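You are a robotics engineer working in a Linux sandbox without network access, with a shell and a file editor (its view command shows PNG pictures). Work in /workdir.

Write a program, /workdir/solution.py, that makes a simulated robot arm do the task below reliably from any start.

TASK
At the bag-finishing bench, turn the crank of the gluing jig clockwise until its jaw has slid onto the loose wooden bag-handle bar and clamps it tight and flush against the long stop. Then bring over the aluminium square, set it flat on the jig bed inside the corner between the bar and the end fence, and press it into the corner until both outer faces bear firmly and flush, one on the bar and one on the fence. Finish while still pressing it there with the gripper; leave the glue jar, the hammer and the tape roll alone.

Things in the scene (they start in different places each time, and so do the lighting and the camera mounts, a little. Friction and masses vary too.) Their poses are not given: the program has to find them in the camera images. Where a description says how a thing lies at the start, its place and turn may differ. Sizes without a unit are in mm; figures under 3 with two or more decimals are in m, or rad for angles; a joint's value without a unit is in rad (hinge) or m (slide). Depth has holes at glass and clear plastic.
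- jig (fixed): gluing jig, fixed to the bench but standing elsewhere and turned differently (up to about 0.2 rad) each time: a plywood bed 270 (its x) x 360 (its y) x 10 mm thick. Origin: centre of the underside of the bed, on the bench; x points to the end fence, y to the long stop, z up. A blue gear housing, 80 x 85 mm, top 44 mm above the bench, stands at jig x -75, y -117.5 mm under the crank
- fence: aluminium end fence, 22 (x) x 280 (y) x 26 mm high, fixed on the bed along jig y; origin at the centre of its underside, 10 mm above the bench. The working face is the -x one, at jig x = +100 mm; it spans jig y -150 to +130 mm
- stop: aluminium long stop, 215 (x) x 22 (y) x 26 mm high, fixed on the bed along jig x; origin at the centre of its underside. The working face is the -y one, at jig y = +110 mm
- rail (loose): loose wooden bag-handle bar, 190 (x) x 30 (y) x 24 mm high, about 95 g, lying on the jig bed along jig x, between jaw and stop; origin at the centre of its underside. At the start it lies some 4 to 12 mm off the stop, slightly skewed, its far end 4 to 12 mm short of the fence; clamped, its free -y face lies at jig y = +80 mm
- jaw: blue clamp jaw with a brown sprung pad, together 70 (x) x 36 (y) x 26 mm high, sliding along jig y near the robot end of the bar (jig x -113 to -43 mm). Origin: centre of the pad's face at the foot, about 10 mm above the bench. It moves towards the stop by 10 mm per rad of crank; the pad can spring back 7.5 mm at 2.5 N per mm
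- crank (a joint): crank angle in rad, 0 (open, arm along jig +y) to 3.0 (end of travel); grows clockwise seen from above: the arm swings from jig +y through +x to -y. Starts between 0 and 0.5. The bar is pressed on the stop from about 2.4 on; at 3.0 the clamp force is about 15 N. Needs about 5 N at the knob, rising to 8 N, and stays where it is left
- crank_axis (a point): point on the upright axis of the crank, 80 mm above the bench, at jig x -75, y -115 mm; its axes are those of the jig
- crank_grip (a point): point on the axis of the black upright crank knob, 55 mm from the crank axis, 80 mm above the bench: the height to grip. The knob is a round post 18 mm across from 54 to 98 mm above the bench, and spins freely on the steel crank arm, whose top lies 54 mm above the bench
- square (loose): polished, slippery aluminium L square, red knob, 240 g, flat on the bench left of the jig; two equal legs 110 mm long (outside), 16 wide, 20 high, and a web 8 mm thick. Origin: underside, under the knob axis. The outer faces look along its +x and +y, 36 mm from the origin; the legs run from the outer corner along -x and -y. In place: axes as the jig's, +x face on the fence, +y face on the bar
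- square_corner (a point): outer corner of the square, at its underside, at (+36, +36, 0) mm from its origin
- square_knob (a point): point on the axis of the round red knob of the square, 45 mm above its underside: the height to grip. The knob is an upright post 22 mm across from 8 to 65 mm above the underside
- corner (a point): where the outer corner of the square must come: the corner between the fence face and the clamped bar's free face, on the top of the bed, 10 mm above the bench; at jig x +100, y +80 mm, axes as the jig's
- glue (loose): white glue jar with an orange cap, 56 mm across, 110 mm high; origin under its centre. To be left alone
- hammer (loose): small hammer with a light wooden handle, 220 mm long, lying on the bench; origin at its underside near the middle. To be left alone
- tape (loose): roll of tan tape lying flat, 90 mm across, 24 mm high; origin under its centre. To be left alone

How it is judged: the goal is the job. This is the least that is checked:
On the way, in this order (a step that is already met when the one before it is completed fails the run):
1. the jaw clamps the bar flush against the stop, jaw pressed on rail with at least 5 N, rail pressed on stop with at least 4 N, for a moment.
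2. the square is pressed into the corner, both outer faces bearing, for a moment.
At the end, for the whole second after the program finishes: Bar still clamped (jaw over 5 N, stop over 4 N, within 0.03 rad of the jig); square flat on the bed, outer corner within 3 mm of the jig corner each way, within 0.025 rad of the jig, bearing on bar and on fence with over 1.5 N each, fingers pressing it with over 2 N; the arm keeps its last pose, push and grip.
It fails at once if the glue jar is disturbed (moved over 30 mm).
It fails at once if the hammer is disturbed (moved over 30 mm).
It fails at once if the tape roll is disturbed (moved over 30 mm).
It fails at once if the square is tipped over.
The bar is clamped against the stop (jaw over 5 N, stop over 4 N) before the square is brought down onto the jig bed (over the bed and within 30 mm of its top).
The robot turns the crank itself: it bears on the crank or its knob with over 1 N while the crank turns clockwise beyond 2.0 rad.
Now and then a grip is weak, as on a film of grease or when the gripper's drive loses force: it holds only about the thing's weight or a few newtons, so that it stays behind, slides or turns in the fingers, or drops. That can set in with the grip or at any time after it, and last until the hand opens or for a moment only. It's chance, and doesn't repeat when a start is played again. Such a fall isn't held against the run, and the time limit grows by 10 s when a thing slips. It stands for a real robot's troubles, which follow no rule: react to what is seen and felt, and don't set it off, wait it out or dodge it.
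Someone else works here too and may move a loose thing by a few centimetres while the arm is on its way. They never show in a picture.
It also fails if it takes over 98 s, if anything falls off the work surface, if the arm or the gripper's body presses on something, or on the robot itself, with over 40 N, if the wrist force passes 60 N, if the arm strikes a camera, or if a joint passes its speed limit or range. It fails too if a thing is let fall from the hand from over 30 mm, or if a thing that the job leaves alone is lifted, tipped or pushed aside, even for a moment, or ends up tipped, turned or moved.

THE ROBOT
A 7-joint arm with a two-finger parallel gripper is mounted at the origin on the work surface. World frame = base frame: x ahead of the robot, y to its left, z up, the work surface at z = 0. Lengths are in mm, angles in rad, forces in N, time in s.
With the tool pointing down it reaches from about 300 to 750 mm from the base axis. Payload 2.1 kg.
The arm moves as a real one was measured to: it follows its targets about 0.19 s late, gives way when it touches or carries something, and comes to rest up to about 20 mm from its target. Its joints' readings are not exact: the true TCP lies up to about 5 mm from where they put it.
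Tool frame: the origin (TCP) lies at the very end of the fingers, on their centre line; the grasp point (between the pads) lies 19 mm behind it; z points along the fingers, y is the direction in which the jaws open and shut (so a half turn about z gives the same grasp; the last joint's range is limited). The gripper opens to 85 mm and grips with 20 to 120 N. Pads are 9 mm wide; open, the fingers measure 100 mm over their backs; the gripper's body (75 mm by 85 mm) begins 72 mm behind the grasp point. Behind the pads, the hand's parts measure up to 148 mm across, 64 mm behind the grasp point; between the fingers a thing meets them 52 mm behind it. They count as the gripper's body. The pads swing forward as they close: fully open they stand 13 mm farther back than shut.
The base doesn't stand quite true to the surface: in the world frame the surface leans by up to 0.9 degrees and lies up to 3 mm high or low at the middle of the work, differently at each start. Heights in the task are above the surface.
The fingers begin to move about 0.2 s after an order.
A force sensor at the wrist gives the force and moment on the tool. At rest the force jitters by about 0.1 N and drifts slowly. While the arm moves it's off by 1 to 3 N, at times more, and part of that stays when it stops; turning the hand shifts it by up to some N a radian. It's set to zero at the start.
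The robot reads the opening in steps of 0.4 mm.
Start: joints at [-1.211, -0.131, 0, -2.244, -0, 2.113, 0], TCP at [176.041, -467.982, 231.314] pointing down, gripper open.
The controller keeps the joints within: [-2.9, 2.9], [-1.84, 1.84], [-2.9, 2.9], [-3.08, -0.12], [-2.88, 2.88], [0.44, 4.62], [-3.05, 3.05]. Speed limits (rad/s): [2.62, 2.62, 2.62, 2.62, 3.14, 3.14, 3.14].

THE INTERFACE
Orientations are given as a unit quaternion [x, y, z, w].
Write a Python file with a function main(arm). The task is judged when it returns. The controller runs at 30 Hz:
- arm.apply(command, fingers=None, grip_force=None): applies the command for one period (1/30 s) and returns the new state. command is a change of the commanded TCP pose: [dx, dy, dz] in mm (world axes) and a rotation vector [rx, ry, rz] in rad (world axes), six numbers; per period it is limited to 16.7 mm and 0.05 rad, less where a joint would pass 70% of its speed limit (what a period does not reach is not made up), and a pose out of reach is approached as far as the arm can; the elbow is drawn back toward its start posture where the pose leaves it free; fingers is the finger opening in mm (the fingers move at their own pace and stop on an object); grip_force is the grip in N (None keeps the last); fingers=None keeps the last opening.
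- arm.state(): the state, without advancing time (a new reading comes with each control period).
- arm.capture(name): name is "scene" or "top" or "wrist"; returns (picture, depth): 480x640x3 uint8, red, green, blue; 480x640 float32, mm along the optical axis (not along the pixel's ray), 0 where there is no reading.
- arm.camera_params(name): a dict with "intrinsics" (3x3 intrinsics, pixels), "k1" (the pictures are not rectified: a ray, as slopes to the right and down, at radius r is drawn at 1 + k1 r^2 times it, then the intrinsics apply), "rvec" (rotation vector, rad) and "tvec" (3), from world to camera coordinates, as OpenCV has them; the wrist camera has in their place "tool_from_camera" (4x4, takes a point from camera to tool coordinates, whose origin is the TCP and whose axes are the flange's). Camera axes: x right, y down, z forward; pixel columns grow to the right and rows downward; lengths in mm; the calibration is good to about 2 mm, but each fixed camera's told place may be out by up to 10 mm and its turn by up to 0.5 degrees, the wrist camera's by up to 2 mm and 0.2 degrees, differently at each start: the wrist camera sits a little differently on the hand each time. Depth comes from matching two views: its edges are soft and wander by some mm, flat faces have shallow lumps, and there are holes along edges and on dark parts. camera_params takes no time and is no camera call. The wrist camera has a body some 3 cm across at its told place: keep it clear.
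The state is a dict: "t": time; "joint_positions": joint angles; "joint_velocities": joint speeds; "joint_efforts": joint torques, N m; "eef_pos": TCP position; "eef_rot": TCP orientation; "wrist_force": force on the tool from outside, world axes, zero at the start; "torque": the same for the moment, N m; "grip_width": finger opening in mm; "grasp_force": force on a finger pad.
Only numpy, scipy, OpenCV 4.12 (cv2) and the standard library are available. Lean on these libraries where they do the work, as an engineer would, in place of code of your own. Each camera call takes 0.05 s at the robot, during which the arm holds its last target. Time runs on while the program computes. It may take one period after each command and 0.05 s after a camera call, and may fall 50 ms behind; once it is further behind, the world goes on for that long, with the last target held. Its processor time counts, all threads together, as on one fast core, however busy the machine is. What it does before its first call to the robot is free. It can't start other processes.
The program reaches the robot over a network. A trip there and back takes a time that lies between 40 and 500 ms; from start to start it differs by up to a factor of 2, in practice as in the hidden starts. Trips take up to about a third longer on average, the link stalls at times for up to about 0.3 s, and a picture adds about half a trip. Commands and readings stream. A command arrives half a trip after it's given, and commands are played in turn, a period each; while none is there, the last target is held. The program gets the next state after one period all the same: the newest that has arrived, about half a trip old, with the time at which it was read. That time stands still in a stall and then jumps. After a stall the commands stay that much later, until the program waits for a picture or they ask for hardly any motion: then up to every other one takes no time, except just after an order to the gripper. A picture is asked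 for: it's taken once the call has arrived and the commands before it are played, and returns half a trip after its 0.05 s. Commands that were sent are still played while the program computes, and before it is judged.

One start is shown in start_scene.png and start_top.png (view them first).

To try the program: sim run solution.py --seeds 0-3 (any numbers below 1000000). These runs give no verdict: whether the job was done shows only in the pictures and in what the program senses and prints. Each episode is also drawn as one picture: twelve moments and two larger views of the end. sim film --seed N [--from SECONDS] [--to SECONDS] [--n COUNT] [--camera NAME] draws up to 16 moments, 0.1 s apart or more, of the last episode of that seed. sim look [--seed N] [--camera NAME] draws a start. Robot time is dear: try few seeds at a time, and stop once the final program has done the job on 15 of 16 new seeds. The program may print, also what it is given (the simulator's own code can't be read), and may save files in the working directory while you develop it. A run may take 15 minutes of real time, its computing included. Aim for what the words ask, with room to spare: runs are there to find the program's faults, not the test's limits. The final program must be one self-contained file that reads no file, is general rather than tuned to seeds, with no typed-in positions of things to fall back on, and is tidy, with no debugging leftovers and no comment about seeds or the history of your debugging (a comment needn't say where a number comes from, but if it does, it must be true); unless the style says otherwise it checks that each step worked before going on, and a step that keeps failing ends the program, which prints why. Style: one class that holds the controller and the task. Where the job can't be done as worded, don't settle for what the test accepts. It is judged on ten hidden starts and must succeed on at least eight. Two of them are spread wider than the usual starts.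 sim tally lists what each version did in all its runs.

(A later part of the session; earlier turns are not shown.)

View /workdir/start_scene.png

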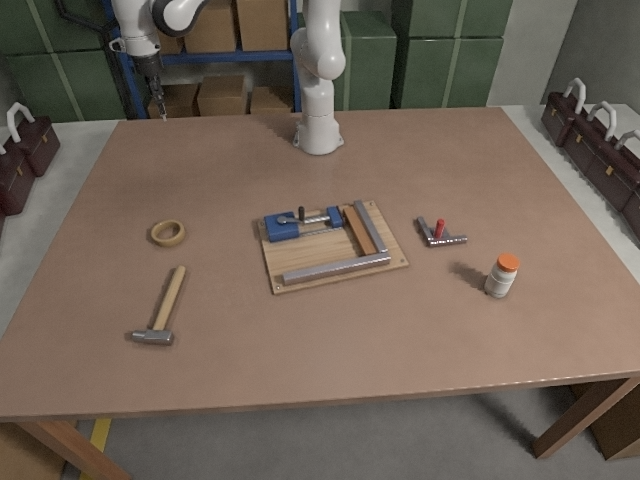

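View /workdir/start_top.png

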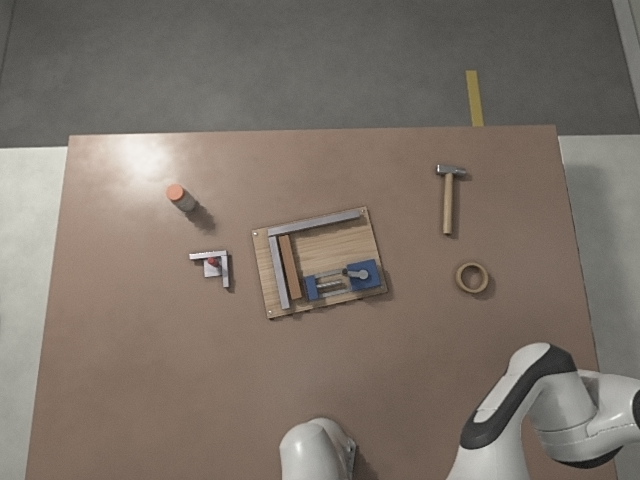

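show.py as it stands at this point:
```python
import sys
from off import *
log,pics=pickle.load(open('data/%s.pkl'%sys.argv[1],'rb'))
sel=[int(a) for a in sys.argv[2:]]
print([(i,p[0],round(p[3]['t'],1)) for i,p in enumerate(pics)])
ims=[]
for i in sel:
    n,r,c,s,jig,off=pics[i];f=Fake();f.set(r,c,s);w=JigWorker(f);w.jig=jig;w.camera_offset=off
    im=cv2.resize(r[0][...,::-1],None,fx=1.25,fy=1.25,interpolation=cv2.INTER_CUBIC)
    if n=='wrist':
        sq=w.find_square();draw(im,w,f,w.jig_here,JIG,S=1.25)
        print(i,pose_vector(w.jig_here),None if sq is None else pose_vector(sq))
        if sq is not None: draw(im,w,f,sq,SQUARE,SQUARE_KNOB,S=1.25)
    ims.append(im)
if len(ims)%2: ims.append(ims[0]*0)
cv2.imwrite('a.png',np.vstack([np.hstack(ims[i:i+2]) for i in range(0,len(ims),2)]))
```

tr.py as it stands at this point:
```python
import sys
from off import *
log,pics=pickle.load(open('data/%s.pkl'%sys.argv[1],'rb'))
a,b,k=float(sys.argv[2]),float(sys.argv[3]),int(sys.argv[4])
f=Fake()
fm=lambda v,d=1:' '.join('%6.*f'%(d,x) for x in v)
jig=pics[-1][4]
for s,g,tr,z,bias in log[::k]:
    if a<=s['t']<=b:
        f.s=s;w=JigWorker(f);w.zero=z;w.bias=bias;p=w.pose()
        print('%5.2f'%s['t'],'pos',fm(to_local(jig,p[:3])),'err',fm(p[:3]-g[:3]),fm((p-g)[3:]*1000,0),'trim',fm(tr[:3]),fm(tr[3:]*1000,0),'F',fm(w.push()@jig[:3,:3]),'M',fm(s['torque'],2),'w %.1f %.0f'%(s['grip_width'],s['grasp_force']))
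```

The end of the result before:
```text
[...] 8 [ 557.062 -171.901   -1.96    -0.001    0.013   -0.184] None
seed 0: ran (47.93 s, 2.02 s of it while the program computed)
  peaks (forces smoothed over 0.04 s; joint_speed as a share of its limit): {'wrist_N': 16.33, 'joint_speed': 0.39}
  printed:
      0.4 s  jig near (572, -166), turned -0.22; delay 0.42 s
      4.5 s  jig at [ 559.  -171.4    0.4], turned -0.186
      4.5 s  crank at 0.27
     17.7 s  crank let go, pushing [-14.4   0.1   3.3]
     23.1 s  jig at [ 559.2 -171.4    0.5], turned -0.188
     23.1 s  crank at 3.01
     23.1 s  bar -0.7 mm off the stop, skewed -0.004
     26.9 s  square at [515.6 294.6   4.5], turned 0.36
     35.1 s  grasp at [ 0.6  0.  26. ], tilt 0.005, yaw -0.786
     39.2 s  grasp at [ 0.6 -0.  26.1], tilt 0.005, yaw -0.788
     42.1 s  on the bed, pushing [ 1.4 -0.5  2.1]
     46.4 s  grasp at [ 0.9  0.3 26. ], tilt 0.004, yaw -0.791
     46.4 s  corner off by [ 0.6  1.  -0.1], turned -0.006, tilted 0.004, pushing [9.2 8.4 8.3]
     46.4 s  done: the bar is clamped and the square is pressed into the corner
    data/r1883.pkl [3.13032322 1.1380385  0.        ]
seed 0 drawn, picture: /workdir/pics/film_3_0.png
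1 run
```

```bash
cd /workdir; python3 show.py r1883 9 10 11 12 13 14;python3 tr.py r1883 10 20 12; python3 tr.py r1883 29 48 8
```

View /workdir/a.png

View /workdir/pics/film_3_0.png

```text
[(0, 'top', 0.4), (1, 'top', 0.6), (2, 'top', 0.8), (3, 'top', 1.0), (4, 'top', 1.2), (5, 'wrist', 4.5), (6, 'wrist', 7.5), (7, 'wrist', 9.0), (8, 'wrist', 23.1), (9, 'wrist', 26.9), (10, 'wrist', 29.5), (11, 'wrist', 31.4), (12, 'wrist', 35.1), (13, 'wrist', 39.2), (14, 'wrist', 46.4)]
9 [ 559.174 -171.379    8.028   -0.007   -0.008   -0.188] [515.602 294.621   4.464  -0.009  -0.009   0.357]
10 [ 560.037 -166.908    8.059   -0.007   -0.003   -0.186] [514.341 296.099   4.569  -0.01   -0.004   0.347]
11 [ 559.19  -171.391    7.048   -0.006   -0.002   -0.188] [513.616 298.568   4.299  -0.008  -0.002   0.346]
12 [ 559.192 -171.382    7.85    -0.007   -0.003   -0.188] [522.69  304.354  51.385   0.001  -0.011   0.336]
13 [ 560.028 -169.975    1.548   -0.005    0.008   -0.19 ] [ 607.758 -148.068   67.768   -0.015    0.01    -0.213]
14 [ 560.426 -169.867    1.56    -0.005    0.007   -0.182] [ 632.011 -137.015   10.945   -0.008    0.01    -0.188]
10.26 pos  -62.2  -56.9   66.6 err   -2.3    0.9    1.7     -2     -5      3 trim    8.5   -1.6    0.6     -1    -16     11 F    0.6    0.1    0.4 M  -0.39   0.30   0.10 w 59.9 0
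10.66 pos  -59.2  -57.5   64.4 err    0.5   -0.3   -0.4     -1     -4      1 trim    8.8   -1.8    0.2      0    -12     10 F   -0.3    0.4    0.1 M  -0.38   0.31   0.11 w 59.9 0
11.05 pos  -58.4  -57.6   64.1 err    1.3   -0.5   -0.8     -2     -4      0 trim    8.8   -1.8    0.2      0    -12     10 F    0.0    0.1    0.2 M  -0.38   0.31   0.11 w 29.2 0
11.45 pos  -58.5  -57.6   64.3 err    0.7   -0.2   -0.6     -2     -4      4 trim    8.7   -1.7    0.2      0    -12     10 F    3.9   -0.6   -4.4 M   0.13   1.43   0.13 w 15.9 52
11.83 pos  -58.4  -57.6   64.3 err   -6.8    4.1   -0.6     -0     -5     80 trim    6.6   -1.3    0.9      0     -9      7 F    4.3   -0.9   -4.9 M   0.23   1.59   0.12 w 15.9 52
12.26 pos  -57.2  -58.2   64.5 err  -19.7   15.4   -0.3      6     -1    176 trim    2.2   -0.4    2.3      0     -3      2 F    4.6   -3.1   -1.4 M   0.46   1.42   0.12 w 15.9 51
12.65 pos  -45.0  -64.2   64.6 err  -18.2   23.3   -0.2      9      2    243 trim    0.0    0.0    3.0      0      0      0 F    3.3   -4.3   -0.5 M   0.86   0.97   0.10 w 15.9 51
13.03 pos  -32.5  -75.6   64.4 err  -10.4   27.7   -0.2      9     -2    306 trim    0.0    0.0    3.0      0      0      0 F    1.8   -4.3   -0.5 M   1.02   0.64   0.11 w 15.9 51
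13.45 pos  -23.2  -92.2   64.3 err   -0.5   29.5   -0.3      8     -9    328 trim    0.0    0.0    3.0      0      0      0 F    0.5   -6.1   -0.7 M   1.14   0.22   0.07 w 15.9 51
13.85 pos  -20.1 -113.1   64.0 err    9.6   26.4   -0.4      3    -14    340 trim    0.0    0.0    3.0      0      0      0 F   -1.0   -4.8    0.6 M   1.09  -0.18   0.08 w 15.9 51
14.25 pos  -25.2 -134.1   63.7 err   16.7   19.2   -0.6     -1    -14    330 trim    0.0    0.0    3.0      0      0      0 F   -1.9   -4.5    1.1 M   1.13  -0.20   0.03 w 15.9 51
14.65 pos  -34.4 -148.3   63.1 err   22.3   13.0   -1.0      4     -5    298 trim    0.0    0.0    3.0      0      0      0 F    0.9   -6.6   -3.9 M   1.90   0.14   0.03 w 15.9 51
15.06 pos  -46.2 -157.7   63.0 err   23.8    6.6   -1.0      4      2    242 trim    0.0    0.0    3.0      0      0      0 F   -3.1   -5.3   -1.3 M   1.11  -1.13  -0.03 w 15.9 51
15.46 pos  -55.2 -162.1   62.9 err   24.3    2.2   -1.1      1     -1    175 trim    0.0    0.0    3.0      0      0      0 F   -5.6   -4.4   -0.4 M   0.65  -1.56  -0.02 w 15.9 51
15.84 pos  -61.0 -163.9   62.8 err   23.2   -0.1   -1.1     -3     -7    101 trim    0.0    0.0    3.0      0      0      0 F   -6.8   -2.4    0.7 M   0.14  -1.69   0.01 w 15.9 51
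16.25 pos  -65.6 -165.0   62.8 err   18.9   -0.4   -1.1     -1     -9     26 trim    0.0    0.0    3.0      0      0      0 F   -7.1   -1.6    0.9 M   0.06  -1.74  -0.02 w 15.9 51
16.66 pos  -65.8 -165.0   62.7 err   -0.0   -0.0   -0.0      1     -0     -2 trim  -29.6    0.6    4.1     -0     11    -19 F   -7.2   -1.9    0.6 M   0.00  -1.70  -0.02 w 15.9 51
17.05 pos  -69.1 -165.5   62.7 err   -3.4    0.1   -0.1     -3    -11     -2 trim  -35.6    0.8    4.0     -0     11    -19 F  -11.0   -2.0    1.9 M  -0.01  -2.61  -0.03 w 15.9 51
17.46 pos  -69.3 -165.4   62.7 err   -3.5    0.2   -0.1     -6    -19      0 trim  -39.0    0.9    4.0     -0     11    -19 F  -13.7   -2.6    3.1 M  -0.03  -3.22   0.00 w 15.9 51
17.84 pos  -69.4 -165.4   62.6 err   -0.0    0.0   -0.0     -0     -2      0 trim    0.0    0.0    3.0      0      0      0 F  -15.0   -2.8    3.5 M  -0.03  -3.53   0.01 w 15.9 51
18.25 pos  -68.5 -165.2   62.8 err    0.9    0.1    0.1     -2     -3      8 trim    0.0    0.0    3.0      0      0      0 F   -4.0    1.7    0.9 M  -0.63  -0.11  -0.02 w 15.9 51
18.65 pos  -68.1 -164.2   62.5 err    1.5    1.0   -0.2     -0     -4     11 trim    0.0    0.0    3.0      0      0      0 F    0.1   -0.3    0.4 M  -0.01  -0.02  -0.01 w 47.0 0
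19.05 pos  -68.3 -164.5   62.3 err    1.4    0.7   -6.6      2     -5     10 trim    0.0    0.0    3.0      0      0      0 F   -0.2    0.0    0.1 M  -0.04  -0.06  -0.01 w 59.9 0
19.46 pos  -67.2 -165.2   66.6 err    3.9   -0.4  -58.8     -1     -8     13 trim    0.0    0.0    3.0      0      0      0 F    0.5   -0.2    1.2 M  -0.05  -0.04   0.00 w 59.9 0
19.85 pos  -65.4 -166.3  123.1 err    6.2   -1.5  -12.0     -1    -17     15 trim    0.0    0.0    3.0      0      0      0 F    0.3    0.8   -0.1 M  -0.06  -0.04  -0.01 w 59.9 0
29.04 pos -127.0  449.0  125.0 err    4.3   -1.5   -2.9    -15      9     25 trim    0.0    0.0    3.0      0      0      0 F    0.0   -0.2    0.0 M   0.02   0.18   0.03 w 59.9 0
29.87 pos -127.2  450.1  125.1 err    4.4   -0.4    7.5    -10      6     17 trim   -4.3    1.5    6.0     15     -9    -23 F   -0.2   -0.1    0.3 M   0.03   0.15   0.04 w 59.9 0
30.13 pos -131.6  450.2  120.4 err    0.2    0.2   33.4      1     -3      5 trim   -4.3    1.5    6.0     15     -9    -23 F    0.5   -0.0   -0.6 M   0.01   0.17   0.03 w 59.9 0
30.41 pos -135.9  446.6   99.7 err   -4.7   -2.9   46.1      3     -6      5 trim   -4.3    1.5    6.0     15     -9    -23 F   -0.6    0.3    0.5 M  -0.03   0.21   0.04 w 59.9 0
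30.67 pos -136.0  446.8   80.6 err   -4.8   -2.9   43.4      4     -6      4 trim   -4.3    1.5    6.0     15     -9    -23 F    0.5    0.5   -0.7 M  -0.01   0.20   0.05 w 59.9 0
30.94 pos -137.0  446.9   50.5 err   -5.9   -2.9   13.5      4     -2      1 trim   -4.3    1.5    6.0     15     -9    -23 F    0.2    0.7   -0.7 M  -0.00   0.21   0.03 w 59.9 0
31.66 pos -137.1  447.0   40.4 err   -5.9   -3.5    4.4      3     -2      0 trim    1.7    4.4    2.6     11     -8    -23 F    0.0    0.0    0.1 M  -0.02   0.18   0.02 w 59.9 0
31.82 pos -136.7  447.1   40.3 err   -5.0   -5.2    7.6      2     -3      1 trim    1.7    4.4    2.6     11     -8    -23 F   -0.2    0.0   -0.2 M  -0.04   0.21   0.03 w 59.9 0
32.20 pos -136.8  449.5   35.9 err   -4.7   -2.8    3.1      1     -1      1 trim    1.7    4.4    2.6     11     -8    -23 F    0.1    0.1    0.1 M  -0.01   0.20   0.02 w 59.9 0
32.47 pos -136.5  449.9   35.4 err   -4.3   -2.5    2.6      1     -1     -0 trim    5.5    6.5    0.5     11     -7    -23 F    0.4    0.2   -0.3 M  -0.03   0.23   0.03 w 59.9 0
32.73 pos -133.6  452.3   34.4 err   -1.0   -0.7    1.6      2     -3     -1 trim    5.0    6.3   -0.0     10     -5    -23 F   -0.2   -0.0   -0.5 M  -0.01   0.17   0.03 w 59.9 0
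33.00 pos -133.0  453.0   32.6 err   -0.3   -0.1   -0.2      1     -2     -1 trim    5.7    6.7   -0.1      9     -4    -23 F    0.3    0.2   -0.2 M  -0.01   0.19   0.04 w 59.9 0
33.26 pos -132.2  453.7   32.6 err    0.6    0.4   -0.2      2     -3     -1 trim    5.7    6.7   -0.1      9     -4    -23 F   -0.2   -0.0    0.1 M  -0.02   0.17   0.01 w 56.6 0
33.52 pos -131.8  454.1   33.0 err    1.1    0.7    0.2      2     -4     -2 trim    5.7    6.7   -0.1      9     -4    -23 F   -0.6   -0.8    1.0 M   0.21  -0.16   0.03 w 20.0 49
33.80 pos -131.6  454.3   32.9 err    1.3    0.8   -2.0      2     -4     -2 trim    5.7    6.7   -0.1      9     -4    -23 F    0.1    0.3   -0.4 M  -0.06   0.24   0.04 w 20.0 50
34.05 pos -131.5  454.4   33.0 err    0.9    0.5  -23.4      0     -5     -2 trim    5.7    6.7   -0.1      9     -4    -23 F    0.4    0.4    1.5 M  -0.09   0.31   0.03 w 20.0 50
34.32 pos -128.0  457.7   38.0 err    4.4    2.6  -46.3      2    -12     -3 trim    5.7    6.7   -0.1      9     -4    -23 F    0.0    0.3    4.9 M  -0.01   0.19   0.02 w 20.0 49
34.59 pos -124.2  460.8   64.7 err    8.6    5.0  -30.1      4    -15     -6 trim    5.7    6.7   -0.1      9     -4    -23 F    0.2    0.7    2.5 M  -0.02   0.17   0.05 w 20.0 49
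34.86 pos -124.4  460.6   78.4 err    8.5    4.9  -16.4      5    -16     -8 trim    5.7    6.7   -0.1      9     -4    -23 F    0.2   -0.5    2.8 M  -0.03   0.23   0.03 w 20.0 49
35.47 pos -124.8  460.2   80.0 err    7.2    8.1  -14.7      5    -15     -4 trim   -2.4    2.1   14.6      4     11    -14 F    0.1    0.1    3.2 M  -0.03   0.21   0.01 w 20.0 49
35.75 pos -128.0  454.3   93.2 err   -1.3   22.8   -1.3     -3     -1     13 trim   -2.4    2.1   14.6      4     11    -14 F    0.5   -0.7    2.9 M   0.05   0.21   0.04 w 20.0 49
36.00 pos -119.7  440.5   97.1 err   -3.7   43.5    3.0     -7     -3     29 trim   -2.4    2.1   14.6      4     11    -14 F    0.0   -0.5    2.6 M   0.11   0.20   0.02 w 20.0 49
36.27 pos -105.8  406.1   94.2 err   -7.3   56.1    0.7    -17      7     36 trim   -2.4    2.1   14.6      4     11    -14 F    1.4   -0.1    3.3 M   0.09   0.16  -0.00 w 20.0 49
36.54 pos  -85.5  356.2   94.6 err   -9.6   61.6    2.0    -21     15     44 trim   -2.4    2.1   14.6      4     11    -14 F   -1.2    0.2    3.0 M   0.08   0.12   0.00 w 20.0 49
36.81 pos  -64.3  301.8   94.8 err  -12.9   67.1    3.1    -22     21     53 trim   -2.4    2.1   14.6      4     11    -14 F    0.5    0.2    3.2 M   0.10   0.08   0.01 w 20.0 49
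37.08 pos  -41.1  241.1   94.8 err  -15.4   65.8    4.0    -21     23     52 trim   -2.4    2.1   14.6      4     11    -14 F   -0.4    1.1    2.4 M   0.09   0.03  -0.00 w 20.0 49
37.34 pos  -24.0  181.2   95.6 err  -22.5   61.1    5.8    -17     23     48 trim   -2.4    2.1   14.6      4     11    -14 F   -0.1   -0.9    1.9 M   0.03   0.06   0.01 w 20.0 49
37.61 pos   -3.5  127.6   98.9 err  -22.9   52.1    9.8    -14     10     35 trim   -2.4    2.1   14.6      4     11    -14 F    0.0    0.1    4.2 M   0.05   0.06  -0.00 w 20.0 49
37.88 pos   17.2   82.9   97.0 err  -18.4   38.4    8.5    -16      2     18 trim   -2.4    2.1   14.6      4     11    -14 F    0.2   -0.2    2.4 M   0.02   0.04  -0.01 w 20.0 49
38.14 pos   31.9   49.8   95.4 err  -14.1   20.7    7.3    -19      4     -3 trim   -2.4    2.1   14.6      4     11    -14 F    0.8   -0.3    2.9 M   0.01   0.03   0.01 w 20.0 49
38.42 pos   40.7   30.0   94.8 err   -9.6    1.9    6.8    -22      6    -26 trim   -2.4    2.1   14.6      4     11    -14 F    0.0    1.0    2.9 M  -0.01   0.03   0.01 w 20.0 49
38.67 pos   43.2   28.7   94.2 err   -7.5    0.1    6.2    -18      5    -29 trim   -2.4    2.1   14.6      4     11    -14 F    0.0   -0.1    3.6 M   0.05   0.03   0.02 w 20.0 49
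39.40 pos   43.8   31.9   93.7 err   -6.4    3.1    6.4     -7      3    -28 trim    4.0   -0.9    8.9     12      8     14 F    0.1    0.2    3.0 M   0.03   0.05   0.01 w 20.0 49
39.67 pos   46.6   31.3   91.2 err   -5.4    0.7   18.7     -4      2    -10 trim    4.0   -0.9    8.9     12      8     14 F    0.0    0.1    2.5 M   0.02   0.02   0.01 w 20.0 49
39.93 pos   45.8   31.1   76.6 err   -8.8   -1.3   26.3      2     19     -4 trim    4.0   -0.9    8.9     12      8     14 F   -0.2    0.3    2.5 M   0.01   0.04   0.02 w 20.0 49
40.18 pos   46.0   34.1   57.3 err   -9.3    0.6   17.3      4     26      1 trim    4.0   -0.9    8.9     12      8     14 F   -0.3    0.1    3.0 M   0.00  -0.02   0.01 w 20.0 49
40.48 pos   47.5   35.8   40.9 err   -7.6    1.9    0.9      7     29      4 trim    4.0   -0.9    8.9     12      8     14 F   -0.2    0.1    3.5 M  -0.00  -0.02  -0.00 w 20.0 49
40.73 pos   49.5   36.2   41.3 err   -5.6    1.9    1.3     10     25      3 trim    8.2   -2.2    3.7      6    -10     11 F    0.0    0.3    2.7 M  -0.01  -0.02   0.01 w 20.0 49
41.00 pos   54.6   36.3   40.1 err   -0.6    1.0    0.0      8      9      2 trim    7.1   -2.4    1.8      3     -9     11 F    0.2    0.3    2.9 M  -0.01   0.01   0.01 w 20.0 49
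41.27 pos   56.1   36.1   37.2 err    0.8    0.5   -2.9      5      4      6 trim    7.6   -3.0   -2.2     -1    -15      8 F    0.8   -0.2    0.1 M  -0.05   0.28  -0.05 w 20.0 50
41.54 pos   57.4   35.5   37.1 err    2.1   -0.3   -3.0      3      0      9 trim    5.9   -2.7   -3.9     -2    -13      4 F    0.8   -0.1    0.4 M   0.01   0.25  -0.04 w 20.0 50
41.78 pos   57.5   35.5   37.0 err    2.1   -0.3   -3.1      3     -0     10 trim    5.3   -2.7   -5.5     -5    -15     -2 F    1.0   -0.4   -1.0 M   0.02   0.32  -0.06 w 20.0 50
42.07 pos   57.6   35.5   36.9 err    2.2   -0.3   -3.2      2     -0     10 trim    3.7   -2.4   -6.4     -5    -13     -8 F    1.3   -0.8   -2.3 M   0.09   0.54  -0.05 w 20.0 50
42.33 pos   57.6   35.6   36.8 err    2.2   -0.2   -3.2     -0      0      6 trim   14.0    6.4  -12.4     -6    -14    -15 F    1.8    1.8   -3.6 M  -0.27   0.68   0.05 w 20.0 50
42.61 pos   59.2   38.2   36.8 err    4.2    2.0   -3.3     -4     -3     -0 trim   18.5    8.0  -13.5     -3    -12    -13 F    0.8    2.3   -5.3 M  -0.45   0.67   0.05 w 20.0 50
42.87 pos   61.6   40.7   36.9 err    7.1    4.0   -3.3     -4     -6      1 trim   24.1   11.9  -14.9     -2     -9    -15 F    2.6    2.0   -6.9 M  -0.44   1.39   0.03 w 20.0 51
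43.13 pos   66.1   44.1   37.0 err   12.2    6.5   -3.2     -6     -8     -0 trim   28.7   15.7  -14.4      2     -3    -14 F    4.8    3.3   -8.8 M  -0.53   2.01   0.03 w 20.0 51
43.40 pos   66.0   44.2   37.0 err   12.1    6.6   -3.2     -4      2     -1 trim   29.8   17.6  -13.8      4     -5    -14 F    7.7    5.2   -8.9 M  -0.74   2.32   0.07 w 20.0 51
43.67 pos   66.0   44.3   37.1 err   12.1    6.7   -3.1     -5      4     -1 trim   31.2   20.3  -13.2      7     -7    -14 F    8.2    5.8   -9.1 M  -0.94   2.39   0.04 w 20.0 51
43.88 pos   66.0   44.7   37.1 err   12.2    7.1   -3.1     -5      4     -1 trim   31.4   21.6  -12.4      9    -10    -13 F    8.3    6.3   -9.0 M  -1.01   2.52   0.03 w 20.0 51
44.20 pos   66.0   46.0   37.1 err   12.5    8.4   -3.1     -4      4     -0 trim   32.1   23.5  -11.4     11    -11    -13 F    9.0    6.5   -9.6 M  -1.12   2.65   0.05 w 20.0 51
44.46 pos   66.0   46.9   37.1 err   12.7    9.3   -3.1     -3      4     -0 trim   32.1   24.9  -10.6     13    -14    -13 F    9.5    6.2   -9.3 M  -1.14   2.75   0.04 w 20.0 51
44.73 pos   66.1   47.5   37.1 err   12.8    9.9   -3.1     -2      4     -0 trim   32.1   26.6   -9.1     14    -16    -13 F    9.8    7.0  -10.0 M  -1.27   2.89   0.05 w 20.0 51
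45.00 pos   66.1   47.6   37.1 err   12.8    9.9   -3.1     -2      4     -0 trim   31.5   27.6   -7.7     15    -18    -12 F   10.0    7.5  -10.4 M  -1.39   3.00   0.05 w 20.0 51
45.25 pos   66.1   47.6   37.1 err   12.8   10.0   -3.1     -2      4     -0 trim   31.0   28.6   -5.9     16    -20    -12 F   10.0    7.8  -10.5 M  -1.46   3.02   0.05 w 20.0 51
45.54 pos   66.1   47.6   37.1 err   12.8   10.0   -3.1     -2      4     -0 trim   30.6   29.3   -4.9     17    -22    -12 F    9.5    8.2   -9.2 M  -1.60   2.95   0.05 w 20.0 51
45.78 pos   66.1   47.6   37.1 err   12.8   10.0   -3.1     -1      4     -0 trim   30.4   29.7   -4.4     17    -24    -12 F    9.4    8.3   -8.7 M  -1.64   2.90   0.06 w 20.0 51
46.08 pos   66.1   47.7   37.1 err   12.8   10.0   -3.1     -1      4     -0 trim   30.4   29.7   -4.4     17    -24    -12 F    9.2    8.3   -8.3 M  -1.71   2.87   0.06 w 20.0 51
```

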